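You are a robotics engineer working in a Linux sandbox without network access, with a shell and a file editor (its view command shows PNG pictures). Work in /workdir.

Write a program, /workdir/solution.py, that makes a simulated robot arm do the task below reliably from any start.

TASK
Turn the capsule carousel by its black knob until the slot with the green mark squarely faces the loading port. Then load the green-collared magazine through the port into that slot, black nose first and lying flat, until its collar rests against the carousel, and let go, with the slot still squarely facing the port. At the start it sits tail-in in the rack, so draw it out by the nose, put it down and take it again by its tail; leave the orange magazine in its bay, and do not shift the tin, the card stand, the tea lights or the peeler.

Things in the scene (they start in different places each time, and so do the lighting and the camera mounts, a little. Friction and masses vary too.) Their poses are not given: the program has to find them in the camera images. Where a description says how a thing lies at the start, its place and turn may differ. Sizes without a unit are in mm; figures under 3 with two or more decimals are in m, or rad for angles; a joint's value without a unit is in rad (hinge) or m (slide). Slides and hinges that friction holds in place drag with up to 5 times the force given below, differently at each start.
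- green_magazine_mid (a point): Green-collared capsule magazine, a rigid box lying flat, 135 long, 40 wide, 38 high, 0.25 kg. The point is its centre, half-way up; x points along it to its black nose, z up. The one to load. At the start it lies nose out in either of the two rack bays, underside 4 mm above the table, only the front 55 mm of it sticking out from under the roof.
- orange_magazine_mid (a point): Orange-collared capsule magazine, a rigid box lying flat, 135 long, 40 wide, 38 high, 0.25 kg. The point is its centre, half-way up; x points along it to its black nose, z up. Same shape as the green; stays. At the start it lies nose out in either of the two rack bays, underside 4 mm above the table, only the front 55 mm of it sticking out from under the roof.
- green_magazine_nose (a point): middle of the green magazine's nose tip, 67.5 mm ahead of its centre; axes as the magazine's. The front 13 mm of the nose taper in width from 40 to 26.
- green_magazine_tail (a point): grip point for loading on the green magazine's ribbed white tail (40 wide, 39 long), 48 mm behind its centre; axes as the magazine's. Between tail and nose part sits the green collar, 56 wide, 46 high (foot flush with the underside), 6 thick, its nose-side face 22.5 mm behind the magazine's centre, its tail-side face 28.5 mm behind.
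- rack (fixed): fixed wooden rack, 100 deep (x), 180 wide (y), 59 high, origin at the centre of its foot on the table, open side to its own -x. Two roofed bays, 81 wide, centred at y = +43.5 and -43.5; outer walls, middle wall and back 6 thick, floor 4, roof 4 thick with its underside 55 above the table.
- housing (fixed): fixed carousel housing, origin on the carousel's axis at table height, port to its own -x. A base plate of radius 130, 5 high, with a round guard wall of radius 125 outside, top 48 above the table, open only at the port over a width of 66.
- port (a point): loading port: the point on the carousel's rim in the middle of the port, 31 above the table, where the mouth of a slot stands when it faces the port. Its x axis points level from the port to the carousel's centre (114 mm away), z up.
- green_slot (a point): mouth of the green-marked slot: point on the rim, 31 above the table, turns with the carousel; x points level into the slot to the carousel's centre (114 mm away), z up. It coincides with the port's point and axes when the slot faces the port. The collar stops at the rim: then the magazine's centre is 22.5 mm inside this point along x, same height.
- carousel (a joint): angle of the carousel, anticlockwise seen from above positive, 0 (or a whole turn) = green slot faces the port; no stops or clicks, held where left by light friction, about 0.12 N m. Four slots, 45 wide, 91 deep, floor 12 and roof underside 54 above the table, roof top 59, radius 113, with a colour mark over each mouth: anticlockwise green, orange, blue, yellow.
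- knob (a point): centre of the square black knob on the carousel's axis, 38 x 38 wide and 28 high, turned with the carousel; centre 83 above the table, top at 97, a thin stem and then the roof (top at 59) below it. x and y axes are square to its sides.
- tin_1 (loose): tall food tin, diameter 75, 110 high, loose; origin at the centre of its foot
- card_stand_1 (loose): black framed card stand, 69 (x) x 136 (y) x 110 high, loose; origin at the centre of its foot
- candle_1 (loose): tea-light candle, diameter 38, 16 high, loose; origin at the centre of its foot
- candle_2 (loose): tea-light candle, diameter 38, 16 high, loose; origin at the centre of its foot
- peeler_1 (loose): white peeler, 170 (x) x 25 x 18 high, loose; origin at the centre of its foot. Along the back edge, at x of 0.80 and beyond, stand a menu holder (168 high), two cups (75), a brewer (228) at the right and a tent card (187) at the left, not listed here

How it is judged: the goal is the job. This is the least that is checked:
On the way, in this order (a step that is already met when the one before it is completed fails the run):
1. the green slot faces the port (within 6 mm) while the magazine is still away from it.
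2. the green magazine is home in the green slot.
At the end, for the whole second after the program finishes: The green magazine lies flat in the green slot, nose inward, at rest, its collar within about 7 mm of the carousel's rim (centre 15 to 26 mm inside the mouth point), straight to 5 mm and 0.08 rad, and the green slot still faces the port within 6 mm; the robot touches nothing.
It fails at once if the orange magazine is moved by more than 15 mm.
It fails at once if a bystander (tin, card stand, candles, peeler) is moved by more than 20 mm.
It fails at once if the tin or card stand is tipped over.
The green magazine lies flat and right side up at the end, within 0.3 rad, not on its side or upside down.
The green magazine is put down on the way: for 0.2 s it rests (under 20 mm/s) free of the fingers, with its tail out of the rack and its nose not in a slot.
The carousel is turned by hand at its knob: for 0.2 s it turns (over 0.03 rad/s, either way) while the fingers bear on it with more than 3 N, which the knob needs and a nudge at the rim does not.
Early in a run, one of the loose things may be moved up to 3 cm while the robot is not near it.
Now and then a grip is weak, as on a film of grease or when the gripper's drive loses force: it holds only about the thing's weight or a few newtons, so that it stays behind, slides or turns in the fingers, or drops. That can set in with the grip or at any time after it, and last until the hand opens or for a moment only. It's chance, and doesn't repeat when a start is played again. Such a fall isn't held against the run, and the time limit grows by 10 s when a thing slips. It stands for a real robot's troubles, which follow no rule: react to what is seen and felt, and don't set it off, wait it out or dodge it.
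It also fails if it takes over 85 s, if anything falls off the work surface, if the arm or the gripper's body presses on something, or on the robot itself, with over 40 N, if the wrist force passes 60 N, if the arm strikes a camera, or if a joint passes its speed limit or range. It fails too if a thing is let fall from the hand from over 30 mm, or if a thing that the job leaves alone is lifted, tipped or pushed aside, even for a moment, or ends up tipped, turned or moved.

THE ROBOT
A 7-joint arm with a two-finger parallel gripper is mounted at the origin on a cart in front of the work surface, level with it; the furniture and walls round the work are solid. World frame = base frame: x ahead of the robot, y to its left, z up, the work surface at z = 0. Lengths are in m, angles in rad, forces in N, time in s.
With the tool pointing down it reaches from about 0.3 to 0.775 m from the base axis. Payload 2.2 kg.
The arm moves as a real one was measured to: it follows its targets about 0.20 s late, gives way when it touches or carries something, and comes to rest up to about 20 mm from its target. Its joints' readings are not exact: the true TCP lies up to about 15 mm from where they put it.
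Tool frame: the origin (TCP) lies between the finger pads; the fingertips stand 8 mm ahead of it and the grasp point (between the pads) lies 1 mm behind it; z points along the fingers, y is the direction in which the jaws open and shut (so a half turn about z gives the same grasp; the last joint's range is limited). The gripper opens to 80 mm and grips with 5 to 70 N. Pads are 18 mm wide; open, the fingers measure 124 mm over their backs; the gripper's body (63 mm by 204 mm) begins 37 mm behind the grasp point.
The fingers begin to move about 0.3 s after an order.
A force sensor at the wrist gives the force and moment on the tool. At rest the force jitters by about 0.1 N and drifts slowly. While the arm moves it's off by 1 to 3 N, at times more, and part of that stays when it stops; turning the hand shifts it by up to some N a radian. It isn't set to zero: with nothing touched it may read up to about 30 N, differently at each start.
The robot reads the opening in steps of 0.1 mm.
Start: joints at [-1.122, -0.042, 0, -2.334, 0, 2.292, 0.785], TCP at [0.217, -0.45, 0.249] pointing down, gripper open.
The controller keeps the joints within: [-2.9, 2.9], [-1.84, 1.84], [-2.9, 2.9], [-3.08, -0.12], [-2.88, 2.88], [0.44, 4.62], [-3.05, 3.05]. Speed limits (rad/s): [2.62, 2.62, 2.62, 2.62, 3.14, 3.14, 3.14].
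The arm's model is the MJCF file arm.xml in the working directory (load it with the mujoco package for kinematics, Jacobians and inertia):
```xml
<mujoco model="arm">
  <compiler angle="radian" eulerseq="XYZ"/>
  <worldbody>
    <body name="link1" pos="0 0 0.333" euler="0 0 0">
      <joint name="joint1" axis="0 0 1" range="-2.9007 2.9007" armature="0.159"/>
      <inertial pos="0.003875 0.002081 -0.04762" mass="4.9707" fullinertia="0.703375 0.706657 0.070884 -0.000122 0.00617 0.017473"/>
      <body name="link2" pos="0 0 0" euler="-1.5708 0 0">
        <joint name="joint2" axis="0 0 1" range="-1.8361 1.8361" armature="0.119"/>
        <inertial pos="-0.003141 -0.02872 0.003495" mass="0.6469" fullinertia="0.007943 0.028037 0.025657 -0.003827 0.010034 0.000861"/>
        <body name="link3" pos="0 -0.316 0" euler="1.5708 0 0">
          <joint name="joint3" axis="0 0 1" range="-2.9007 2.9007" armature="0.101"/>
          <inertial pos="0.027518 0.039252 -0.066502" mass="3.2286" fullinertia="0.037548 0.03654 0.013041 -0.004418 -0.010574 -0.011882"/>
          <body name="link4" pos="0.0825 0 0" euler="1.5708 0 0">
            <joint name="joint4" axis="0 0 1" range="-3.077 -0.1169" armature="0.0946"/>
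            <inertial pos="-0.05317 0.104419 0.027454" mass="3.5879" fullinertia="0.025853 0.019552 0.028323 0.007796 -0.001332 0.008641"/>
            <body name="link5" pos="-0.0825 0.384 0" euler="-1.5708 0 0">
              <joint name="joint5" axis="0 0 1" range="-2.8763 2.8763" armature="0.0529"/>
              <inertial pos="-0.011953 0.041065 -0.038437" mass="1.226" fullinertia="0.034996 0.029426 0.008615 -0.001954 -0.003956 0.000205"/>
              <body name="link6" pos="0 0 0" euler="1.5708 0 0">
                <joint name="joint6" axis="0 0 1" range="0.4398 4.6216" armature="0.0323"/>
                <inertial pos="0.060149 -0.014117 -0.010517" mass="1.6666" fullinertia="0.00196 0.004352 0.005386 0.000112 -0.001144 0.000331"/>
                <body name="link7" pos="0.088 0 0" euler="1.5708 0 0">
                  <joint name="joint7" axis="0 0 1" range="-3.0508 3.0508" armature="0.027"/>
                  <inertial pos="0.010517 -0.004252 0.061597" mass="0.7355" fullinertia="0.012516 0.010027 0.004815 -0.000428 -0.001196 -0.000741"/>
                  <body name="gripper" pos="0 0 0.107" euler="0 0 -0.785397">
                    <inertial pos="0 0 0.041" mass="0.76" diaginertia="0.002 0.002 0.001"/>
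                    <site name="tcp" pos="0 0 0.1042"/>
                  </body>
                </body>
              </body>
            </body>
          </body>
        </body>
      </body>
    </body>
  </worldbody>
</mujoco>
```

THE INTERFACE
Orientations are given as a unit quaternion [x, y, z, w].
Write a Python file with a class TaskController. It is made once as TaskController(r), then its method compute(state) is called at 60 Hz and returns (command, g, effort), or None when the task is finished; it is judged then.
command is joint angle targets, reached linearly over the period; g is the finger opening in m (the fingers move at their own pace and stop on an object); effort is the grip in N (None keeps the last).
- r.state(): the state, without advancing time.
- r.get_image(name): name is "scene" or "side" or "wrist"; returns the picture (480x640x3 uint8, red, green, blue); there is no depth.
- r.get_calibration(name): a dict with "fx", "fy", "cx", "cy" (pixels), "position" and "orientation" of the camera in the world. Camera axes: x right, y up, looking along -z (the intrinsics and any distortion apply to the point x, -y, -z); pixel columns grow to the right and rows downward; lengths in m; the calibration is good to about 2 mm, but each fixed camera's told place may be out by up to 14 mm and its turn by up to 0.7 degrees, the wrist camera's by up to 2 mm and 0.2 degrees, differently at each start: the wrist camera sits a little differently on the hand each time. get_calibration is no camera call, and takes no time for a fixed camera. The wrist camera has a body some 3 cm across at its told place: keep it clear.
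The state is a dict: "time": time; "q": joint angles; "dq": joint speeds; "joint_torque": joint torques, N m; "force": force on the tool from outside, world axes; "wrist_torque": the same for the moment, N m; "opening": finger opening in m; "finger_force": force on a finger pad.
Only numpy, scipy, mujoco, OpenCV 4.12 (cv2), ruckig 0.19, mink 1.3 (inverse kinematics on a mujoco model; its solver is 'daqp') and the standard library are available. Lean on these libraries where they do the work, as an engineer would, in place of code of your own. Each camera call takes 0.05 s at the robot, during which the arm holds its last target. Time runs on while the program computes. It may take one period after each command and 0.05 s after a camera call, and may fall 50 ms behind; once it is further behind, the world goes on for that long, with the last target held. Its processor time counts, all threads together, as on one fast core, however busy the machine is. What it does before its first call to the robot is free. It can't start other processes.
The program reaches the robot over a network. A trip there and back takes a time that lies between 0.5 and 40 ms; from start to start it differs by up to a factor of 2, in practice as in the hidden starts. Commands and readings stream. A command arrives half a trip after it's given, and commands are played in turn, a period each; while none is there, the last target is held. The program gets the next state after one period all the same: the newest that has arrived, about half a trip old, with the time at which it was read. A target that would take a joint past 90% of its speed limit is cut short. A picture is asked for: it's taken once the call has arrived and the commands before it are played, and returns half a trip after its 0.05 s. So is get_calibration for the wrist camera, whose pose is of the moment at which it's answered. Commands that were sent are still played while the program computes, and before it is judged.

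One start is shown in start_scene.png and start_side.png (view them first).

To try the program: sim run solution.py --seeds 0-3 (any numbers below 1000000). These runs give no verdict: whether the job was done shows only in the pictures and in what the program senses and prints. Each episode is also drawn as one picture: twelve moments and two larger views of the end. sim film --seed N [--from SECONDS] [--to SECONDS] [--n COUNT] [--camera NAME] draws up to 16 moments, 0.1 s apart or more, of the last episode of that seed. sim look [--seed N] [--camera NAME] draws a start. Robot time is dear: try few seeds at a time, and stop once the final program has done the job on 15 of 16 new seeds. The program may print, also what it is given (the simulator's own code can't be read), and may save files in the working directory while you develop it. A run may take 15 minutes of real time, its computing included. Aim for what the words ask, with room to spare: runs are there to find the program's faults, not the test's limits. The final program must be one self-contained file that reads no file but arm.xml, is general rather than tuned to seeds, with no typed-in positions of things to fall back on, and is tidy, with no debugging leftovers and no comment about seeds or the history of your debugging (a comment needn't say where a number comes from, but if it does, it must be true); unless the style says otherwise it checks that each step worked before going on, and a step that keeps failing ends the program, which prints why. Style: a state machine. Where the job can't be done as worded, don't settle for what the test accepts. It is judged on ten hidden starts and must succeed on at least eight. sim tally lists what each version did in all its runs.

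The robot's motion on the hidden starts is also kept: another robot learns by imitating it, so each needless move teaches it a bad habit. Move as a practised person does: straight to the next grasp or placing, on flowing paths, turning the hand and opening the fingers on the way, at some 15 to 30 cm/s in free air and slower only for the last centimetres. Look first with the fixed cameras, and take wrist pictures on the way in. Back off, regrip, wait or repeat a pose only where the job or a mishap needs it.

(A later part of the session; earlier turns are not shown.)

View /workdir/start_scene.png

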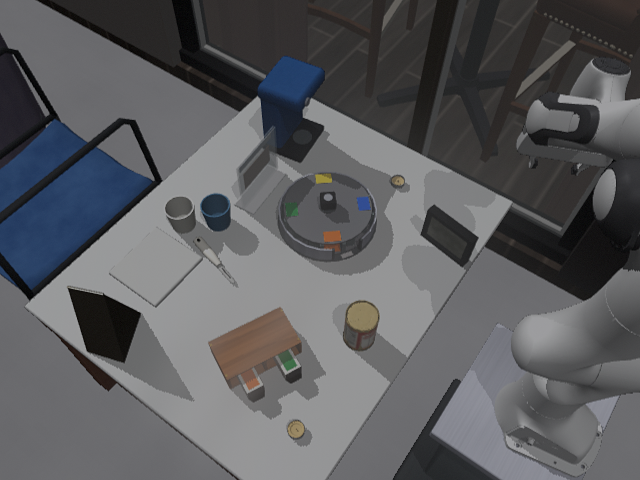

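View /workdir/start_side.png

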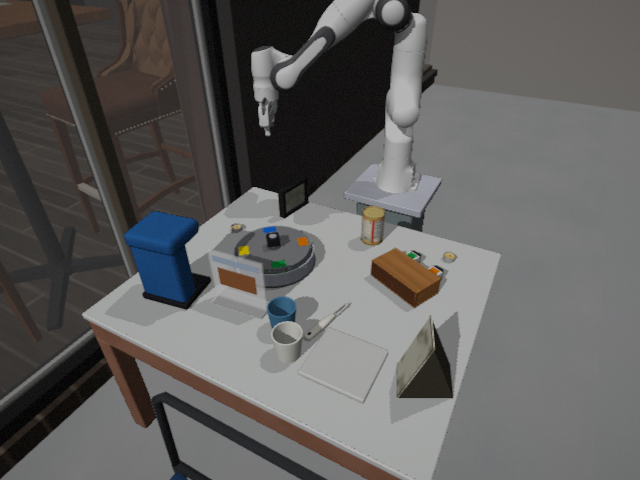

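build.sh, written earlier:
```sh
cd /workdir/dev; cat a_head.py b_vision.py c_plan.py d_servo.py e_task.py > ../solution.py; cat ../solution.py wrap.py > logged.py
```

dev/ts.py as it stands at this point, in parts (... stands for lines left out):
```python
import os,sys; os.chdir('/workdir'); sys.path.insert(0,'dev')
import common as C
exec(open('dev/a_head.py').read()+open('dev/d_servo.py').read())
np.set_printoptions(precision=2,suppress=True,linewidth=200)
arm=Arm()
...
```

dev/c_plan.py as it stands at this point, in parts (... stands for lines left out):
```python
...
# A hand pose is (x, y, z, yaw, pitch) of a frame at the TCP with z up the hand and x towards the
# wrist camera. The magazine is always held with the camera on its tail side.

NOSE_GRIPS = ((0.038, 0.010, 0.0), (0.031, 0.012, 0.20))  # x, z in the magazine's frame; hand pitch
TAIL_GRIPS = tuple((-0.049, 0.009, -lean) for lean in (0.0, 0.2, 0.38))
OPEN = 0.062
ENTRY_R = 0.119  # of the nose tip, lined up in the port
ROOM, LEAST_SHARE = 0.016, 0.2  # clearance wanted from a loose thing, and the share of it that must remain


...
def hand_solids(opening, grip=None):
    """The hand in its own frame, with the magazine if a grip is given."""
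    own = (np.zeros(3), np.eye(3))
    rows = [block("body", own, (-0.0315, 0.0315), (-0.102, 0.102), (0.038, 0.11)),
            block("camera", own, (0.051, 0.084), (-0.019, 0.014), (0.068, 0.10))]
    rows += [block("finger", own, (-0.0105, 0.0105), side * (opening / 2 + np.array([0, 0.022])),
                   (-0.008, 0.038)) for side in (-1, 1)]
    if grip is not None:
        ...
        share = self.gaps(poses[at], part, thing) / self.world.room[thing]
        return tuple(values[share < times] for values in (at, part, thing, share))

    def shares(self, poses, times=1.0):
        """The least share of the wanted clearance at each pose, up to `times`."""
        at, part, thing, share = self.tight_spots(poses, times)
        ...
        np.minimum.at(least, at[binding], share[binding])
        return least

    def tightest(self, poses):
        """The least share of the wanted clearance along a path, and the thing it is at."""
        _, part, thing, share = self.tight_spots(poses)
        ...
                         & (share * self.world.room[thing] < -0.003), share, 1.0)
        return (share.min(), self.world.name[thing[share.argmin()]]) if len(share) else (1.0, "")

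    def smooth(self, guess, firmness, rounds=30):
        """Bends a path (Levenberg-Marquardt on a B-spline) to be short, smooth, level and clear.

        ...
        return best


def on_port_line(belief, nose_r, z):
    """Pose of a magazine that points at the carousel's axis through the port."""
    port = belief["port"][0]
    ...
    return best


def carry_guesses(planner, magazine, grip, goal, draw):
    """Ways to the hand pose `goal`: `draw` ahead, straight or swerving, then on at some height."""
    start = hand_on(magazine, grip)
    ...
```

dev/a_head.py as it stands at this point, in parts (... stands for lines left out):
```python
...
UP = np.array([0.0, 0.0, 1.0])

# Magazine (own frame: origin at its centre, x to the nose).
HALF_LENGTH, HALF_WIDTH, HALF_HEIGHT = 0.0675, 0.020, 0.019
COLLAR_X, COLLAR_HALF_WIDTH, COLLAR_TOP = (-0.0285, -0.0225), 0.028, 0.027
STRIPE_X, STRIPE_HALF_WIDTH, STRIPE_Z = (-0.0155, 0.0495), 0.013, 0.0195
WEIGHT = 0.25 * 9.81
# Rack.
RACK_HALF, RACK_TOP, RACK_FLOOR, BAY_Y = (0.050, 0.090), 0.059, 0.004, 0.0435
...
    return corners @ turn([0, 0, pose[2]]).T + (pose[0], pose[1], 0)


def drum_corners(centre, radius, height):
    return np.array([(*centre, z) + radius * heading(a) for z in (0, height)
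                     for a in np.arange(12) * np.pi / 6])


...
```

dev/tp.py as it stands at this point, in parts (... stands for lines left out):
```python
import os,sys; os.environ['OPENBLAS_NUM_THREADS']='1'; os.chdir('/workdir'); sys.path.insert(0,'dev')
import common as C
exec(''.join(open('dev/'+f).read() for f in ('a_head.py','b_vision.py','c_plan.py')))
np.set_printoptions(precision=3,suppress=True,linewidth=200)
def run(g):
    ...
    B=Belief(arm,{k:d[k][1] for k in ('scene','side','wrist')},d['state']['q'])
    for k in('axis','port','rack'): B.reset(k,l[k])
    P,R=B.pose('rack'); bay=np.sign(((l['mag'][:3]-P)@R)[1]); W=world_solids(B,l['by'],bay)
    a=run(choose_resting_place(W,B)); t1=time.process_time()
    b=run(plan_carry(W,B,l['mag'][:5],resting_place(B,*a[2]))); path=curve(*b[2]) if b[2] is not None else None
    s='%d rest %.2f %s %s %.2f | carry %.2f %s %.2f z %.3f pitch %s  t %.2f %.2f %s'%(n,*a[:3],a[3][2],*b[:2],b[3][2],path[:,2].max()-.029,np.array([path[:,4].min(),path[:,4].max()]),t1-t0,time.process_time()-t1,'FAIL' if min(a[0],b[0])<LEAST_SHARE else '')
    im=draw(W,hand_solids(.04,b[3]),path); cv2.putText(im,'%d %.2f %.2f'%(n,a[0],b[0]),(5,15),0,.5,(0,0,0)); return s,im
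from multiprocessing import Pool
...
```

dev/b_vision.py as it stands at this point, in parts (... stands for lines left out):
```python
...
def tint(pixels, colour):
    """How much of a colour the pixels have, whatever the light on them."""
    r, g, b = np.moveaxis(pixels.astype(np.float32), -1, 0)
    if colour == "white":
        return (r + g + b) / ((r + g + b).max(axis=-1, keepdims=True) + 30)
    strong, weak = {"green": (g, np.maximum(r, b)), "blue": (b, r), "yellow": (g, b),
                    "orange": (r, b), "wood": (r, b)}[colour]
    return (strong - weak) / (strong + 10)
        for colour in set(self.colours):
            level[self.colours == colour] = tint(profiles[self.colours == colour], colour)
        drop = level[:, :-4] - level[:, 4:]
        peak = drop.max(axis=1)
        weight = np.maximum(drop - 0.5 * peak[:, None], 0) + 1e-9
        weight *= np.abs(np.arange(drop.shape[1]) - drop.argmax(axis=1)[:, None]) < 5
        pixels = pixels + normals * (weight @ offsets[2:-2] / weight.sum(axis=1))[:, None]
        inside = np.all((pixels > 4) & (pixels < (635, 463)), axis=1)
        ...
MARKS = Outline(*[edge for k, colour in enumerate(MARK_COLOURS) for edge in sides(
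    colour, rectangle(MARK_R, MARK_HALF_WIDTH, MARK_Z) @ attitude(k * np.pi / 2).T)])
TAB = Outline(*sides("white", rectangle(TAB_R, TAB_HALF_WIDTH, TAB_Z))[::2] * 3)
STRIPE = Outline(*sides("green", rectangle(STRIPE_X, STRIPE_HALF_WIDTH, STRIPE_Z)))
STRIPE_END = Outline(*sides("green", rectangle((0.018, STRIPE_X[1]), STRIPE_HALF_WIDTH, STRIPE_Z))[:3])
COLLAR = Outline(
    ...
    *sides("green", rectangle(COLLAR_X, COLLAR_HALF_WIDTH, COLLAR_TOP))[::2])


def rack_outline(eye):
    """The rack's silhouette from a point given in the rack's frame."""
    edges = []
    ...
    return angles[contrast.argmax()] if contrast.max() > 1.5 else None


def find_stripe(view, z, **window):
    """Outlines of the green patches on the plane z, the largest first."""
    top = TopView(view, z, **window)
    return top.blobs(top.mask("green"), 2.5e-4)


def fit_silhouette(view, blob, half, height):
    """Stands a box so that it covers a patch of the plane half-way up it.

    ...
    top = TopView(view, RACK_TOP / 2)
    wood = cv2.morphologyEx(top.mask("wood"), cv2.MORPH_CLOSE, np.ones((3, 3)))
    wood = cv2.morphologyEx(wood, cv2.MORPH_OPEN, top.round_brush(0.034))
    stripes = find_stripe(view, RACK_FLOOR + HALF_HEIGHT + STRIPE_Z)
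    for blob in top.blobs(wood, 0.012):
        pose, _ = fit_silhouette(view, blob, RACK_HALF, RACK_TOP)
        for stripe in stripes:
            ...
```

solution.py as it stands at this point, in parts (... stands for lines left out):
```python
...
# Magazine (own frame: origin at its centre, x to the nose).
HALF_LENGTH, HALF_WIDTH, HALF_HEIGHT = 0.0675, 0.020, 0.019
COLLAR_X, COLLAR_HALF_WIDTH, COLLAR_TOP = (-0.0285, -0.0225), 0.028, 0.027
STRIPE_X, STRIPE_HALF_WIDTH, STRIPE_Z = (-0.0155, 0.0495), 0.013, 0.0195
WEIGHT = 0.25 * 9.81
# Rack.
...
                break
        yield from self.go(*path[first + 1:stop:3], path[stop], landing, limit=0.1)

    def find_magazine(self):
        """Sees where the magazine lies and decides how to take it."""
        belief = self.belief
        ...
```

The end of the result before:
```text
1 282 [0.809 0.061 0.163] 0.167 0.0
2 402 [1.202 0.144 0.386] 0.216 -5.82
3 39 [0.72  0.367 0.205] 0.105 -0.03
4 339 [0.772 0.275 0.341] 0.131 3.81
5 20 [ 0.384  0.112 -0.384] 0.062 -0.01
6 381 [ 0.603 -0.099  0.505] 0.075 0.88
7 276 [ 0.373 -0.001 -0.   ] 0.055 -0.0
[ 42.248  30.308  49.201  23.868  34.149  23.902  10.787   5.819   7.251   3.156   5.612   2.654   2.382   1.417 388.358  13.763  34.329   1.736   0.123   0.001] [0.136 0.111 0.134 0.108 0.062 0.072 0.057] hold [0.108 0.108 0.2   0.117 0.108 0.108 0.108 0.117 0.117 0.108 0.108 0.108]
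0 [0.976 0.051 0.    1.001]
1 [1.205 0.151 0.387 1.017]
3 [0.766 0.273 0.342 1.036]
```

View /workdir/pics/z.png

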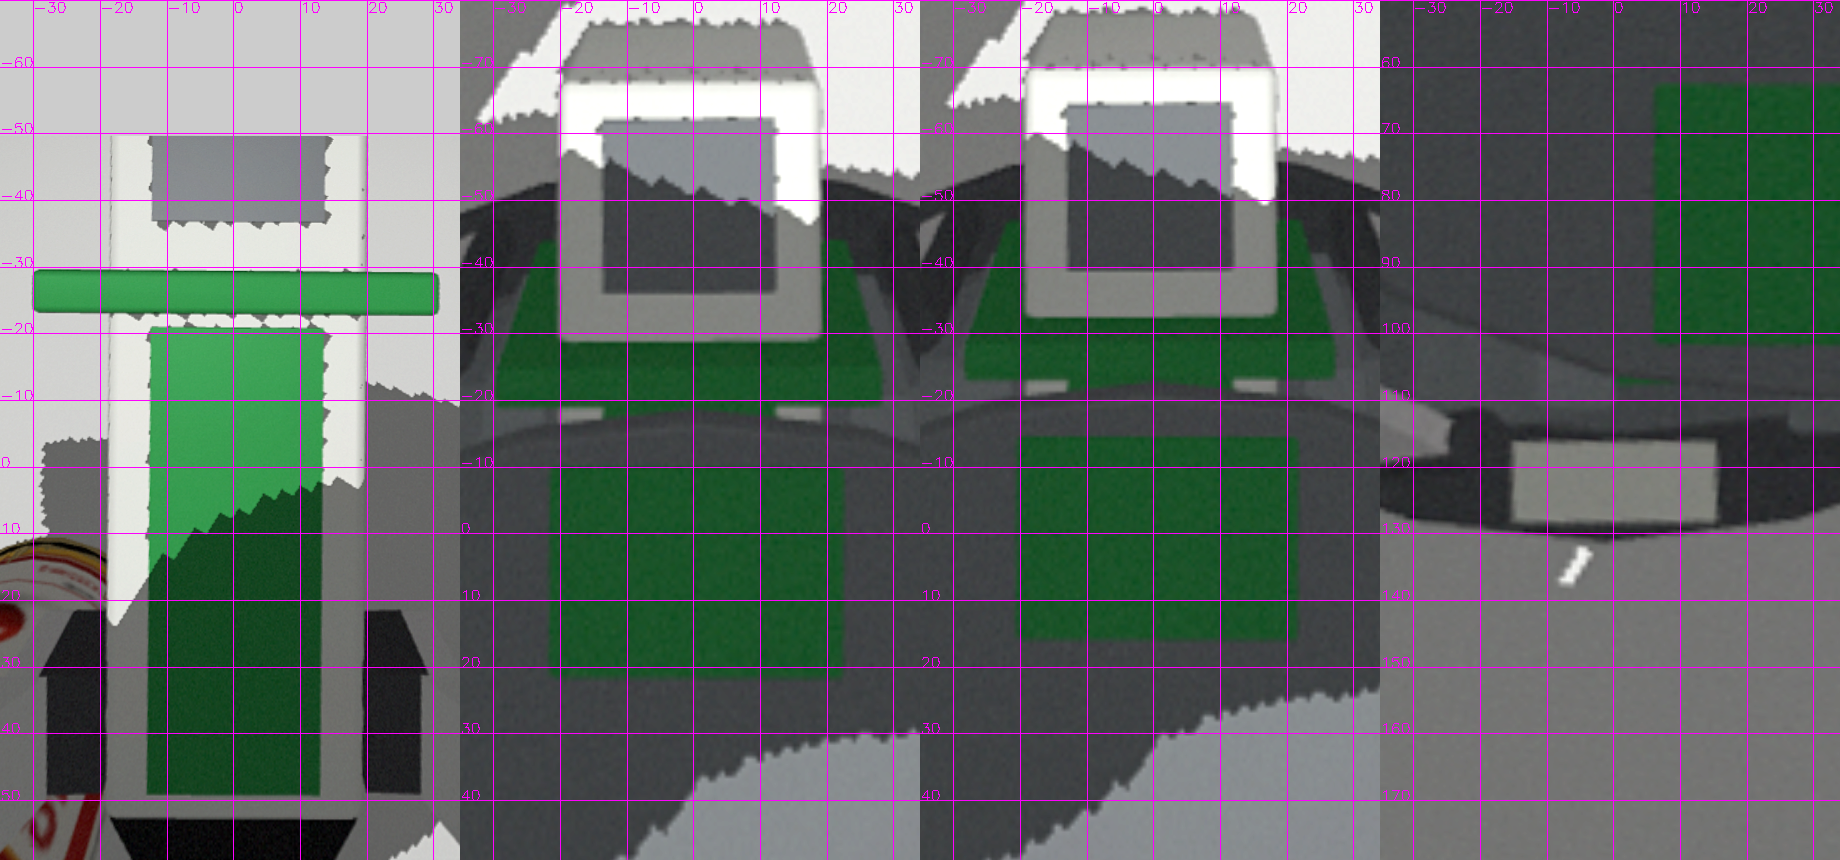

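```bash
cd /workdir/dev; python - <<'E'
s=open('a_head.py').read()
s=s.replace("(-0.0155, 0.0495), 0.013, 0.0195","(-0.0195, 0.0505), 0.013, 0.0195\nPATCH_X = (-0.061, -0.035)  # the grey patch on the tail, as wide as the green stripe")
open('a_head.py','w').write(s)
s=open('d_servo.py').read()
a=s.index("    DELAY = "); b=s.index("def timed")
s=s[:a]+'''    DELAY = 0.122 + 2 * DT  # the reference is read two periods late, to know its derivatives
    JOINT_SPRING = np.diag([40.0, 30, 50, 25, 35, 25, 10])
    JOINT_DAMPER = np.diag([5.7, 7.4, 5.0, 5.9, 2.7, 2.5, 1.38])
    FLANGE_SPRING = np.diag([400.0] * 3 + [15.0] * 3)
    FLANGE_DAMPER = np.diag([36.0] * 3 + [1.9] * 3)
    FRICTION = np.array([0.93, 1.15, 0.78, 0.82, 0.5, 0.6, 0.37])
    HAND_WEIGHT = 0.37 * 9.81  # carried by the springs
    FLANGE = 0.1042

    def __init__(self, arm, q):
        self.arm = arm
        self.past = deque([(k * DT, q) for k in range(-5, 0)], maxlen=40)
        self.rubbing, self.integral, self.error = np.zeros(7), np.zeros(7), np.zeros(7)
        self.load = 0.0
        self.free = np.ones(7)  # joints whose errors are fought; 0 where a contact guides the hand

    def follow(self, moment, q):
        """Takes the reference for a moment, a period after the last."""
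        self.past.append((moment + self.DELAY, q))

    def command(self, state):
        times, qs = map(np.array, zip(*self.past))
        self.error = np.array([np.interp(state["time"], times, column) for column in qs.T]) - state["q"]
        q, error = qs[-3], self.free * self.error
        speed = np.array([-2, -1, 0, 1, 2]) @ qs[-5:] / (10 * DT)
        acceleration = np.array([2, -1, -2, -1, 2]) @ qs[-5:] / (7 * DT ** 2)
        p, r = self.arm.pose(q)
        lift = self.arm.jacobian(p)[2] * (self.HAND_WEIGHT + self.load)
        jac = self.arm.jacobian(p - self.FLANGE * r[:, 2])
        spring = self.JOINT_SPRING + jac.T @ self.FLANGE_SPRING @ jac
        damper = self.JOINT_DAMPER + jac.T @ self.FLANGE_DAMPER @ jac
        way = np.tanh((speed + 0.05 * acceleration + 1.5 * error) / 0.007)
        self.rubbing += 0.4 * (0.9 * self.FRICTION * way - self.rubbing)
        self.integral += 2.0 * DT * self.free * (spring @ np.clip(error, -0.01, 0.01))
        self.integral = np.clip(self.integral, -1.2, 1.2)
        torque = self.arm.torque(q, speed, acceleration) + damper @ speed + lift + self.rubbing + self.integral
        return q + np.linalg.solve(spring, torque) + 0.5 * error


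'''+s[b:]
open('d_servo.py','w').write(s)
E
sh build.sh; cat ../solution.py - > touch.py <<'E'

_T=TaskController
class TaskController(_T):
    def take_knob(s):
        B=s.belief
        def P(x,y,z,yaw):
            p,R=B.pose('rack'); return np.array([*(p+R@(x,y,z)),B['rack'][2]+yaw,0])
        def local():
            p,R=B.pose('rack'); return ((s.hand()[:3]-p)@R*1e3).round(1)
        s.opening=.02
        yield from s.go(np.array([*B['axis'],.2,-.5,0]),np.array([*B['axis'],.18,0,0]),limit=.3)
        yield from s.observe_carousel((yield from s.picture('wrist')))
        for g in (P(-.03,-.03,.2,.6),P(-.02,-.08,.13,1.57)):
            yield from s.go(g,limit=.3); print((yield from s.observe_rack((yield from s.picture('wrist')),.012)))
        def touch(name,a,b):
            yield from s.go(a,limit=.2); yield from s.wait(lambda:False,.15); f=s.force
            s.motion.start(curve(s.motion.pose,b),.018)
            hit=yield from s.wait(lambda:np.linalg.norm(s.force-f)>3.5 or s.motion.still)
            print(name,local(),(s.force-f).round(1)); yield from s.brake(); yield from s.go(a,limit=.2)
        yield from s.go(P(0,-.13,.1,1.57),limit=.2)
        yield from touch('bottom on roof',P(0,-.11,.033,1.57)*1+0,P(0,-.11,.012,1.57))
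        yield from touch('side, middle',P(0,-.128,.013,1.57),P(0,-.1,.013,1.57))
        yield from touch('side, end 80+',P(.13,-.128,.013,1.57),P(.13,-.095,.013,1.57))
        yield from touch('end',P(.165,-.128,.013,1.57),P(.165,-.128,.013,1.57)) if False else ()
        yield from s.go(P(.165,-.128,.013,1.57),limit=.1)
        yield from touch('end',P(.165,-.07,.013,1.57),P(.14,-.07,.013,1.57))
        yield from s.go(raised(s.motion.pose,.1))
        return None
E
python - <<'E'
import pickle
L=pickle.load(open('/workdir/data/layouts.pkl','rb')); print(L[1],L[9])
E
```

```text
{'axis': array([ 0.64456521, -0.1799361 ]), 'port': np.float64(2.1447831927150682), 'slot': np.float64(0.402537193229723), 'rack': array([0.60012583, 0.27706811, 0.31217399]), 'mag': array([ 5.75374940e-01,  2.23477383e-01,  2.29974916e-02,  3.45862120e+00,
        3.25365566e-06, -4.72590412e-05]), 'by': {'tin': [array([0.39569231, 0.11907692])], 'tea light': [array([0.377, 0.339]), array([ 0.495, -0.361])], 'card stand': [array([ 0.37980589, -0.23688184,  2.33006911])]}} {'axis': array([ 0.65219586, -0.11962953]), 'port': np.float64(2.6187523474001964), 'slot': np.float64(1.1302312665392384), 'rack': array([0.60584731, 0.29314337, 0.04199656]), 'mag': array([ 5.65849403e-01,  3.34709204e-01,  2.29985009e-02,  3.18143938e+00,
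        3.71455646e-06, -1.45518055e-05]), 'by': {'tin': [array([0.41357143, 0.11471429])], 'tea light': [array([0.336 , 0.2735]), array([ 0.505, -0.337])], 'card stand': [array([ 0.37584465, -0.27793187,  1.73048215])]}}
```

```bash
cd /workdir/dev; python - <<'E'
s=open('touch.py').read()
a=s.index("        for g in (P(-.03")
s=s[:a]+'''        for g in (P(-.03,.03,.2,.6),P(-.02,.06,.14,1.57)):
            yield from s.go(g,limit=.3); print((yield from s.observe_rack((yield from s.picture('wrist')),.012)))
        def touch(name,a,b):
            yield from s.go(a,limit=.2); yield from s.wait(lambda:False,.15); f=s.force
            s.motion.start(curve(s.motion.pose,b),.018)
            hit=yield from s.wait(lambda:np.linalg.norm(s.force-f)>3.5 or s.motion.still)
            print(name,local(),(s.force-f).round(1)); yield from s.brake(); yield from s.go(a,limit=.2)
        yield from s.go(P(0,.11,.1,1.57),limit=.2)
        yield from touch('bottom on roof',P(0,.105,.03,1.57),P(0,.105,.011,1.57))
        yield from s.go(P(0,.13,.03,1.57))
        yield from touch('side, middle',P(0,.128,.013,1.57),P(0,.1,.013,1.57))
        yield from touch('side, end 80+',P(-.13,.128,.013,1.57),P(-.13,.095,.013,1.57))
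        yield from s.go(P(-.165,.128,.013,1.57),limit=.1)
        yield from touch('end',P(-.165,.07,.013,1.57),P(-.141,.07,.013,1.57))
        return None
'''
open('touch.py','w').write(s)
E
cd ..; sim run dev/touch.py --seeds 3
```

```text
seed 3: ran (26.3 s)
  peaks (forces smoothed over 0.04 s; joint_speed as a share of its limit): {'wrist_N': 8.9, 'joint_speed': 0.45}
  printed:
      0.0 s  survey
      0.1 s  take_knob
    True
    True
    bottom on roof [  0.9 106.1  21. ] [-0.9  0.6  3.4]
    side, middle [  0.3 108.6  12.9] [ 0.1  3.6 -0.6]
    side, end 80+ [-130.2  108.3   13.3] [-0.2  3.6 -0.5]
    end [-150.4   69.9   13. ] [-3.  -0.5  2. ]
     25.0 s  done
seed 3 drawn, picture: /workdir/pics/film_67_3.png
1 run
```

```bash
cd /workdir/dev; python - <<'E'
s=open('c_plan.py').read()
s=s.replace('''    rows = [block("body", own, (-0.0315, 0.0315), (-0.102, 0.102), (0.038, 0.11)),
            block("camera", own, (0.051, 0.084), (-0.019, 0.014), (0.068, 0.10))]
''','''    rows = [block("body", own, (-half, half), (-0.101, 0.104), zs) for half, zs in BODY]
    rows += [block("camera", own, (0.051, 0.084), (-0.019, 0.014), (0.068, 0.10))]
''').replace("OPEN = 0.062","# Half thickness and span of height of the gripper's body, which is slimmest at the fingers.\nBODY = ((0.021, (0.038, 0.052)), (0.0265, (0.052, 0.072)), (0.0315, (0.072, 0.11)))\nOPEN = 0.062")
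s=s.replace("((0.038, 0.010, 0.0), (0.031, 0.012, 0.20))  # x, z in the magazine's frame; hand pitch","((0.038, 0.010, 0.0), (0.032, 0.012, 0.2), (0.036, 0.012, 0.35))").replace("NOSE_GRIPS = ","# A grip is the TCP's x and z in the magazine's frame and the hand's pitch against it.\nNOSE_GRIPS = ")
open('c_plan.py','w').write(s)
E
python tp.py | awk '$3<0.6 || /FAIL/ || /carry (-|0\.[0-5])/' | cut -c1-130; python tp.py "[2,3,11,12,14,16,29,32,35,42,53,58,60,13,63,57]" >/dev/null
```

View /workdir/pics/z.png

```text
2 rest -0.74 tin (1.1, -0.025) -0.20 | carry -0.27 tin 0.35 z 0.127 pitch [0.298 0.407]  t 0.04 0.57 FAIL
3 rest -0.45 card stand (-0.8, 0.025) -0.00 | carry 0.36 rack 0.20 z 0.065 pitch [0.187 0.22 ]  t 0.04 0.63 FAIL
11 rest -1.88 rack (0.25, 0.0) -0.00 | carry 0.50 rack 0.20 z 0.096 pitch [0.195 0.812]  t 0.04 0.94 FAIL
12 rest -0.11 tin (-0.25, -0.0) -0.38 | carry 0.91 rack 0.00 z 0.018 pitch [-0.001  0.005]  t 0.04 0.02 FAIL
14 rest 1.00  (0.0, 0.0) -0.00 | carry -0.93 tin 0.35 z 0.083 pitch [0.317 0.412]  t 0.00 0.73 FAIL
16 rest 1.00  (0.0, 0.0) -0.00 | carry 0.25 rack 0.20 z 0.082 pitch [0.149 0.311]  t 0.00 0.49 
32 rest -1.53 tin (-0.25, -0.0) -0.38 | carry -0.46 tin 0.00 z 0.119 pitch [-0.138  0.003]  t 0.04 0.58 FAIL
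35 rest -1.32 tin (0.8, 0.0) -0.00 | carry 0.16 tin 0.35 z 0.021 pitch [0.35  0.391]  t 0.04 0.55 FAIL
42 rest 0.17 card stand (-0.25, -0.0) -0.00 | carry 0.48 rack 0.00 z 0.126 pitch [-0.     0.328]  t 0.04 0.76 FAIL
46 rest 0.57 card stand (0.0, 0.0) -0.00 | carry 0.66 card stand 0.00 z 0.064 pitch [-0.     0.051]  t 0.04 0.03 
53 rest -1.17 tin (0.8, -0.025) -0.20 | carry -0.76 tin 0.00 z 0.122 pitch [-0.019  0.008]  t 0.04 0.67 FAIL
57 rest 0.24 card stand (-0.25, -0.0) -0.00 | carry 0.60 card stand 0.35 z 0.069 pitch [0.322 0.354]  t 0.04 0.59 
58 rest 0.92 tin (0.8, 0.0) -0.38 | carry 0.13 rack 0.20 z 0.135 pitch [0.2   1.096]  t 0.02 0.71 FAIL
60 rest 0.53 tin (0.5, -0.025) -0.38 | carry 0.71 rack 0.00 z 0.078 pitch [-0.004  0.087]  t 0.04 0.05 
63 rest 0.48 tin (-1.1, 0.025) -0.20 | carry 0.48 tin 0.00 z 0.097 pitch [-0.03   0.044]  t 0.04 0.50
```

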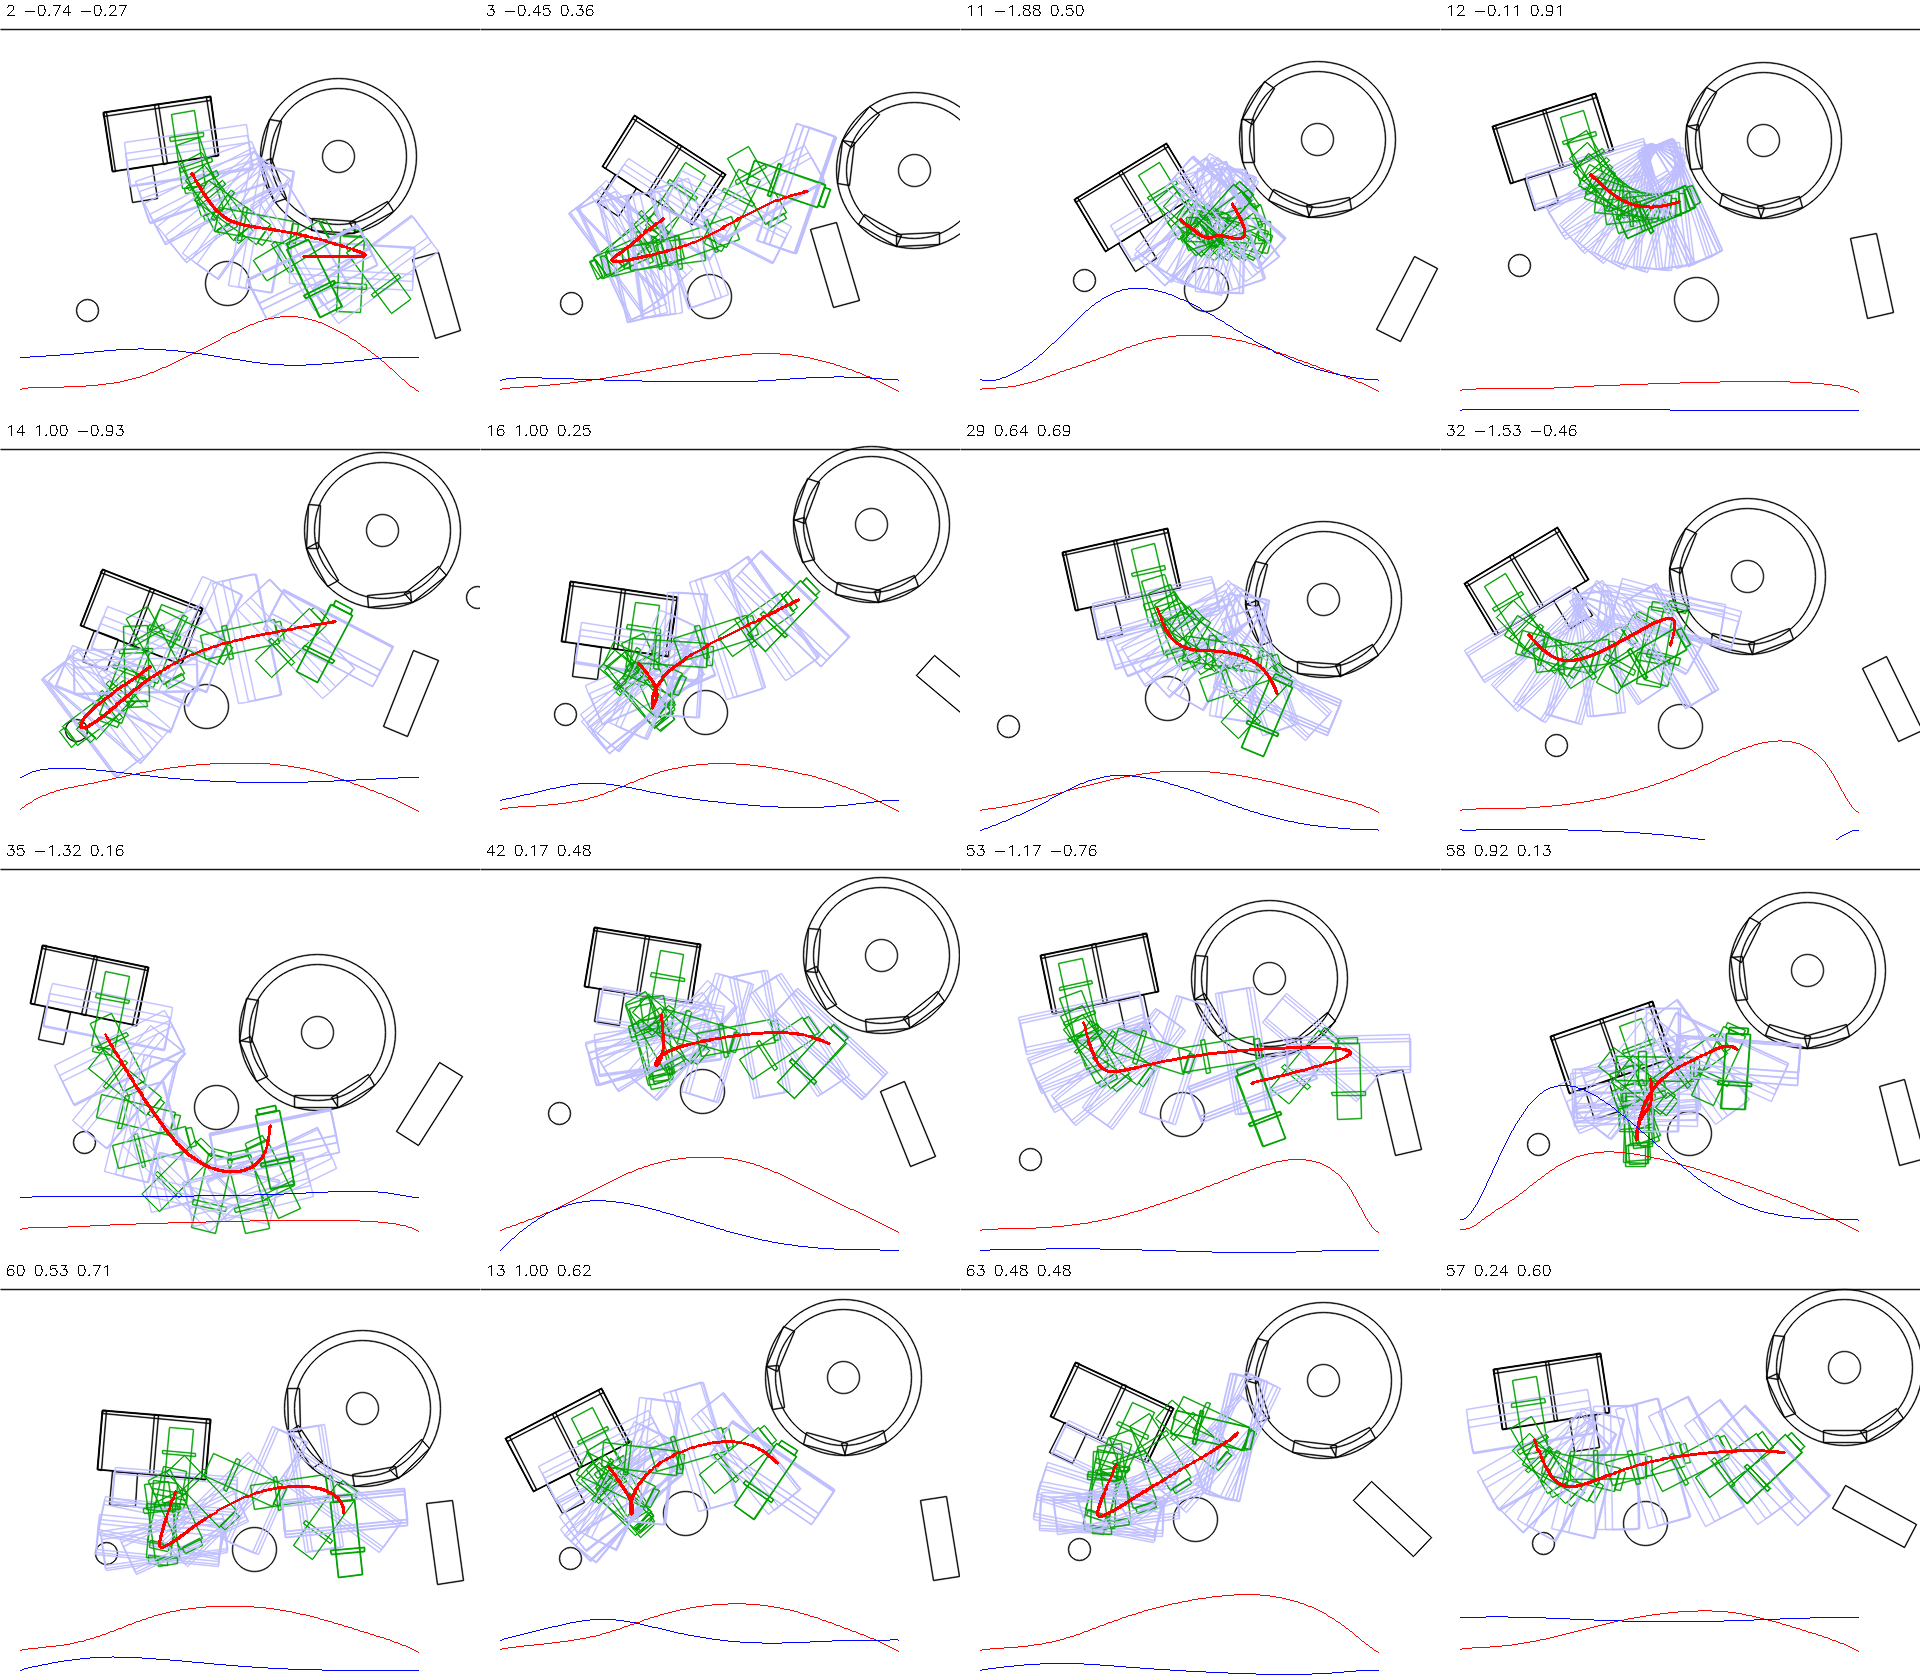

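```bash
cd /workdir/dev; python - <<'E'
s=open('c_plan.py').read()
a=s.index("def on_port_line"); b=s.index("def carry_guesses")
s=s[:a]+'''def in_port(belief, depth, slant=0.0, z=SLOT_Z):
    """Pose of a magazine whose nose tip is `depth` inside the mouth of the slot at the port.

    It may enter at a slant, which dies away as fast as the slot's width requires."""
    port, wide_part = belief["port"][0], max(depth - TAPER, 0)
    most = (np.sqrt(wide_part ** 2 + 4 * HALF_WIDTH * 0.0032) - wide_part) / (2 * HALF_WIDTH)
    yaw = port + np.pi + np.clip(slant, -most, most) * np.interp(depth, (0.045, 0.075), (1, 0))
    pivot = belief["axis"] + (MOUTH_R - wide_part / 2) * heading(port)[:2]
    return np.array([*(pivot + (depth - wide_part / 2 - HALF_LENGTH) * heading(yaw)[:2]), z, yaw, 0])


def nose_in_port(belief, magazine):
    """How far the nose tip is inside the mouth, and how far to the side of it."""
    nose = magazine[:3] + HALF_LENGTH * heading(magazine[3]) - (*belief["axis"], 0)
    out, aside, _ = nose @ attitude(belief["port"][0])
    return MOUTH_R - out, aside


def is_in_slot(belief, magazine):
    depth, aside = nose_in_port(belief, magazine)
    return depth > -0.008 and abs(aside) < 0.02


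def resting_place(belief, swing, shift):
    """On the table before the port, swung about its nose and shifted sideways."""
    pose = in_port(belief, MOUTH_R - BASE_R - 0.009 - 0.016 * abs(np.sin(swing)), z=HALF_HEIGHT)
    pose[:3] += HALF_LENGTH * (heading(pose[3]) - heading(pose[3] + swing)) + shift * heading(pose[3] + np.pi / 2)
    pose[3] += swing
    return pose


def entry_depth(slant):
    """Where the magazine must be lined up and at the slot's height."""
    return -0.005 - 0.013 * abs(slant)


def way_to_port(belief, start, grip, slant, samples):
    """Hand poses that lift the magazine off the table and line it up in the port."""
    before, entry = (hand_on(in_port(belief, entry_depth(slant) - back, slant), grip) for back in (0.008, 0))
    return curve(start, raised(start, entry[2] - start[2]), before, entry, samples=samples)


def choose_loading(world, belief, magazine, to_beat=-np.inf, linked=True):
    """The most upright tail grip and straightest entry with room: (merit, share, thing, grip, slant).

    Unless `linked` is off, the direct way from where the magazine lies to the port must be clear too."""
    best = (to_beat, -np.inf, "", None, None)
    for grip in TAIL_GRIPS:
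        take = hand_on(magazine, grip)
        reach = Planner(world, hand_solids(OPEN)).tightest(np.linspace(raised(take, 0.04), take, 3))
        planner = Planner(world, hand_solids(2 * HALF_WIDTH, grip))
        for slant in (0.0, 0.12, -0.12, 0.25, -0.25, 0.38, -0.38):
            price = 0.8 * abs(slant) + 0.2 * abs(grip[2])
            if min(reach[0], 0.9) - price > best[0]:
                inside = [hand_on(in_port(belief, d, slant), grip) for d in np.arange(entry_depth(slant), 0.09, 0.009)]
                found = min(reach, planner.tightest(np.array(inside), ignore=("carousel", "housing")))
                if linked:
                    found = min(found, planner.tightest(way_to_port(belief, take, grip, slant, 8)))
                merit = min(found[0], 0.9) - price - (found[0] < LEAST_SHARE)
                if merit > best[0]:
                    best = (merit, *found, grip, slant)
                yield
    return best


def choose_resting_place(world, belief):
    """The straightest place from which the magazine can be loaded: (share, thing, (swing, shift))."""
    places = [(0.0, 0.0)] + [(side * swing, side * shift) for swing in (0.25, 0.5, 0.8, 1.1)
                             for shift in (0.0, -0.025, 0.025) for side in (1, -1)]
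    best_merit, best = -np.inf, None
    for place in places:
        resting, price = resting_place(belief, *place), 0.3 * abs(place[0]) + 2 * abs(place[1])
        at_nose = max(Planner(world, hand_solids(OPEN, grip)).tightest(hand_on(resting, grip)[None])
                      for grip in NOSE_GRIPS[::2])
        if min(at_nose[0], 0.9) - price > best_merit:
            merit, *found = yield from choose_loading(world, belief, resting, best_merit + price)
            merit = min(merit, at_nose[0] - (at_nose[0] < LEAST_SHARE)) - price
            if found[2] is not None and merit > best_merit:
                best_merit, best = merit, (*min(at_nose, tuple(found[:2])), place)
        yield
    return best


'''+s[b:]
s=s.replace("ENTRY_R = 0.119  # of the nose tip, lined up in the port\n","")
a=s.index("    def tightest"); b=s.index("    def smooth")
s=s[:a]+'''    def tightest(self, poses, ignore=()):
        """The least share of the wanted clearance along a path, and the thing it is at.

        Resting on the ground does not count, and grazing something fixed is just acceptable."""
        _, part, thing, share = self.tight_spots(poses)
        names = self.world.name[thing]
        sunk = (names == "ground") & (share * self.world.room[thing] < -0.003)
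        counts = (self.binding[part, thing] | sunk) & ~np.isin(names, ignore)
        share = np.where(counts, share + LEAST_SHARE * np.isin(names, ("rack", "housing", "carousel")), 1.0)
        return min([(1.0, "")] + list(zip(share.tolist(), names.tolist())))

'''+s[b:]
a=s.index("    def shares"); b=s.index("    def tightest")
s=s[:a]+'''    def safe_speeds(self, poses):
        """A speed limit for each pose: the less room, the slower."""
        at, part, thing, share = self.tight_spots(poses, 4.0)
        gap = np.maximum(share * self.world.room[thing], 0)
        speed = np.where(self.world.name[thing] == "rack", 0.05 + 16 * gap, 0.035 + 11 * gap)
        limit, binding = np.full(len(poses), FAST), self.binding[part, thing]
        np.minimum.at(limit, at[binding], speed[binding])
        return limit

'''+s[b:]
s=s.replace("OPEN = 0.062","OPEN = 0.062\nFAST = 0.28  # m/s in free air")
open('c_plan.py','w').write(s)

s=open('a_head.py').read()
s=s.replace("HALF_LENGTH, HALF_WIDTH, HALF_HEIGHT = 0.0675, 0.020, 0.019","HALF_LENGTH, HALF_WIDTH, HALF_HEIGHT, TAPER = 0.0675, 0.020, 0.019, 0.013").replace("WEIGHT = 0.25","HOME_DEPTH = HALF_LENGTH - COLLAR_X[1]  # of the nose tip in the slot when the collar rests\nWEIGHT = 0.25")
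open('a_head.py','w').write(s)

s=open('b_vision.py').read()
s=s.replace('''    if colour == "white":
        return (r + g + b) / ((r + g + b).max(axis=-1, keepdims=True) + 30)
''','''    if colour in ("white", "grey"):
        light = (r + g + b) / ((r + g + b).max(axis=-1, keepdims=True) + 30)
        return light if colour == "white" else 1 - light
''')
s=s.replace('''        peak = drop.max(axis=1)
''','''        likeliest = (drop * (1 - 0.5 * (offsets[2:-2] / reach) ** 2)).argmax(axis=1)
        peak = drop[np.arange(len(drop)), likeliest]
''').replace("drop.argmax(axis=1)[:, None]","likeliest[:, None]")
a=s.index("STRIPE = Outline"); b=s.index("def rack_outline")
s=s[:a]+'''STRIPE_EDGES = sides("green", rectangle(STRIPE_X, STRIPE_HALF_WIDTH, STRIPE_Z))
PATCH_EDGES = sides("grey", rectangle(PATCH_X, STRIPE_HALF_WIDTH, STRIPE_Z))
COLLAR_ENDS = sides("green", rectangle(COLLAR_X, COLLAR_HALF_WIDTH, COLLAR_TOP))[::2]
MAGAZINE = Outline(*STRIPE_EDGES, *PATCH_EDGES, *COLLAR_ENDS)
TAIL = Outline(*PATCH_EDGES, *COLLAR_ENDS)
NOSE = Outline(*sides("green", rectangle((0.018, STRIPE_X[1]), STRIPE_HALF_WIDTH, STRIPE_Z))[:3])


'''+s[b:]
s=s.replace('''def find_stripe(view, z, **window):
    """Outlines of the green patches on the plane z, the largest first."""
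    top = TopView(view, z, **window)
    return top.blobs(top.mask("green"), 2.5e-4)


''','''def find_magazine(view, guess, reach, spin, axis):
    """Matches the green T of stripe and collar within reach (m) and spin of a guessed pose.

    Returns the pose, or None. The rack and the carousel on `axis` may hide part of it."""
    z, half = guess[2] + STRIPE_Z, 0.064
    top = TopView(view, z, low=guess[:2] - reach - half, high=guess[:2] + reach + half)
    evidence = np.where(top.mask("green") > 0, 1.0, -0.25).astype(np.float32)
    evidence[(top.mask("wood") > 0) | np.all(top.image == 128, axis=2)] = 0
    roof = view.cast(drum_corners(axis, MOUTH_R - 0.002, MARK_Z, 24)[24:], z)
    cv2.fillConvexPoly(evidence, top.pixel(roof), 0)
    size = int(2 * half / top.cell)
    shapes = ((-1, rectangle(np.add(STRIPE_X, (-0.024, 0.012)), 0.021, 0)),
              (1, rectangle(STRIPE_X, STRIPE_HALF_WIDTH, 0)), (2, rectangle(COLLAR_X, COLLAR_HALF_WIDTH, 0)))
    best, best_score = None, 1.5e-4 / top.cell ** 2
    for turned in np.arange(-int(spin / 0.08), int(spin / 0.08) + 1) * 0.08:
        template = np.zeros((size, size), np.float32)
        for value, corners in shapes:
            corners = (corners @ attitude(guess[3] + turned).T)[:, 1::-1] + half
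            cv2.fillConvexPoly(template, np.rint(corners / top.cell * 16).astype(int), value, shift=4)
        _, score, _, at = cv2.minMaxLoc(cv2.matchTemplate(evidence, template, cv2.TM_CCORR))
        if score * (1 - 0.1 * abs(turned)) > best_score:
            best_score = score * (1 - 0.1 * abs(turned))
            best = np.array([*(top.place(at) + half), guess[2], guess[3] + turned, 0])
        yield
    return best


''')
s=s.replace("    stripes = find_stripe(view, RACK_FLOOR + HALF_HEIGHT + STRIPE_Z)\n","    level = TopView(view, RACK_FLOOR + HALF_HEIGHT + STRIPE_Z)\n    stripes = level.blobs(level.mask(\"green\"), 2.5e-4)\n")
s=s.replace("def find_magazine(","def match_magazine(")
open('b_vision.py','w').write(s)
s=open('a_head.py').read()
s=s.replace("def drum_corners(centre, radius, height):","def drum_corners(centre, radius, height, count=12):").replace("np.arange(12) * np.pi / 6","np.arange(count) * 2 * np.pi / count")
open('a_head.py','w').write(s)
s=open('tp.py').read()
s=s.replace("t1=time.process_time()","t1=time.process_time(); c=run(choose_loading(W,B,resting_place(B,*a[2])))").replace("%s %.2f | carry","%s %s | carry").replace("a[3][2]","(c[3][2],c[4])")
open('tp.py','w').write(s)
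E
python tp.py | awk '$3<0.6 || /FAIL/ || /carry (-|0\.[0-5])/ || !/\(0.0, 0.0\) \(/' | cut -c1-140
```

```text
2 rest -1.80 tin (-0.25, -0.025) (-0.2, 0.0) | carry -1.80 tin 0.00 z 0.060 pitch [-0.036  0.011]  t 0.38 0.64 FAIL
3 rest -1.41 card stand (0.0, 0.0) (-0.0, 0.0) | carry -1.41 card stand 0.00 z 0.368 pitch [-0.087  0.074]  t 0.46 0.75 FAIL
6 rest 0.66 knob (-0.25, -0.0) (-0.0, -0.25) | carry 0.81 tin 0.00 z 0.069 pitch [-0.005  0.081]  t 0.24 0.06 
11 rest 0.44 knob (1.1, 0.025) (-0.38, 0.12) | carry 0.63 rack 0.20 z 0.102 pitch [0.199 0.817]  t 0.17 0.80 
12 rest 0.66 knob (-0.25, -0.0) (-0.0, -0.25) | carry 0.95 orange magazine 0.00 z 0.018 pitch [-0.001  0.005]  t 0.14 0.04 
14 rest 0.66 knob (0.0, 0.0) (-0.0, -0.25) | carry -0.93 tin 0.35 z 0.083 pitch [0.317 0.412]  t 0.19 0.77 FAIL
15 rest 0.66 knob (0.25, 0.0) (-0.0, 0.25) | carry 0.85 tin 0.00 z 0.074 pitch [-0.001  0.51 ]  t 0.10 0.06 
16 rest 0.66 knob (0.0, 0.0) (-0.0, 0.25) | carry 0.45 rack 0.20 z 0.082 pitch [0.149 0.311]  t 0.29 0.55 
18 rest 0.66 knob (-0.25, -0.0) (-0.0, -0.25) | carry 0.87 tin 0.00 z 0.064 pitch [-0.007  0.008]  t 0.21 0.05 
19 rest 0.45 knob (0.0, 0.0) (-0.2, -0.12) | carry 0.88 tin 0.00 z 0.065 pitch [-0.009  0.006]  t 0.04 0.06 
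21 rest 0.42 tin (0.0, 0.0) (-0.38, 0.12) | carry 0.85 tin 0.00 z 0.069 pitch [-0.     0.063]  t 0.13 0.05 
22 rest 0.44 knob (0.0, 0.0) (-0.0, -0.12) | carry 0.57 card stand 0.35 z 0.084 pitch [0.35  0.431]  t 0.22 0.82 
29 rest 0.64 tin (0.25, -0.025) (-0.0, 0.25) | carry 0.75 tin 0.00 z 0.069 pitch [-0.     0.364]  t 0.21 0.06 
32 rest -0.36 tin (-0.25, 0.025) (-0.38, -0.38) | carry 0.64 tin 0.00 z 0.018 pitch [-0.007  0.006]  t 0.36 0.73 FAIL
35 rest -1.88 tin (0.0, 0.0) (-0.0, 0.0) | carry -1.81 tin 0.00 z 0.261 pitch [-0.245  0.054]  t 0.46 0.53 FAIL
39 rest 0.66 knob (-0.25, -0.0) (-0.0, -0.25) | carry 0.94 tin 0.00 z 0.045 pitch [-0.     0.051]  t 0.30 0.05 
40 rest 0.25 knob (0.25, 0.025) (-0.38, 0.0) | carry 0.86 tin 0.00 z 0.065 pitch [-0.005  0.01 ]  t 0.20 0.08 
41 rest 0.25 knob (0.0, 0.0) (-0.38, 0.0) | carry 0.87 tin 0.00 z 0.064 pitch [-0.     0.079]  t 0.11 0.04 
42 rest 0.40 card stand (-0.25, -0.0) (-0.38, -0.12) | carry 0.50 card stand 0.00 z 0.086 pitch [-0.007  0.271]  t 0.26 0.82 
44 rest 0.03 card stand (0.0, 0.0) (-0.0, 0.0) | carry 0.03 card stand 0.00 z 0.063 pitch [-0.     0.033]  t 0.34 0.64 FAIL
45 rest 0.00 tin (-0.25, -0.025) (-0.38, 0.0) | carry 0.47 tin 0.00 z 0.067 pitch [-0.02  0.01]  t 0.32 0.74 FAIL
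46 rest 0.66 knob (-0.25, -0.0) (-0.0, -0.25) | carry 0.97 tin 0.00 z 0.070 pitch [-0.033  0.002]  t 0.17 0.10 
47 rest 0.44 knob (0.25, 0.025) (-0.2, 0.12) | carry 0.86 tin 0.00 z 0.066 pitch [-0.006  0.01 ]  t 0.13 0.07 
48 rest 0.25 knob (-0.25, -0.025) (-0.38, 0.0) | carry 0.80 tin 0.00 z 0.062 pitch [-0.    0.18]  t 0.22 0.07 
49 rest 0.66 knob (0.25, 0.0) (-0.38, 0.25) | carry 0.88 tin 0.00 z 0.063 pitch [-0.     0.061]  t 0.10 0.04 
52 rest 0.63 tin (0.25, 0.025) (-0.38, 0.25) | carry 0.83 tin 0.00 z 0.065 pitch [-0.017  0.005]  t 0.20 0.04 
53 rest -1.28 tin (1.1, -0.025) (-0.38, 0.12) | carry 0.10 tin 0.35 z 0.080 pitch [0.344 0.394]  t 0.39 0.76 FAIL
56 rest 0.66 knob (-0.25, -0.0) (-0.0, -0.25) | carry 0.89 rack 0.00 z 0.088 pitch [-0.023  0.039]  t 0.19 0.08 
57 rest 0.14 card stand (0.0, 0.0) (-0.0, 0.0) | carry 0.14 card stand 0.00 z 0.062 pitch [-0.003  0.009]  t 0.32 0.56 FAIL
58 rest 0.66 knob (0.8, 0.0) (-0.38, 0.25) | carry 0.17 orange magazine 0.20 z 0.135 pitch [0.2   1.096]  t 0.11 0.77 FAIL
60 rest -0.11 tin (-0.25, -0.025) (-0.38, 0.0) | carry 0.71 tin 0.00 z 0.084 pitch [-0.002  0.07 ]  t 0.31 0.10 FAIL
61 rest 0.64 tin (-0.25, -0.0) (-0.38, -0.25) | carry 0.95 orange magazine 0.00 z 0.018 pitch [-0.007  0.005]  t 0.11 0.04 
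62 rest 0.66 knob (-0.25, -0.0) (-0.0, -0.25) | carry 0.86 tin 0.00 z 0.066 pitch [-0.     0.063]  t 0.29 0.05 
63 rest 0.00 tin (0.0, 0.0) (-0.38, 0.0) | carry 0.17 tin 0.00 z 0.065 pitch [-0.001  0.276]  t 0.25 0.90 FAIL
```

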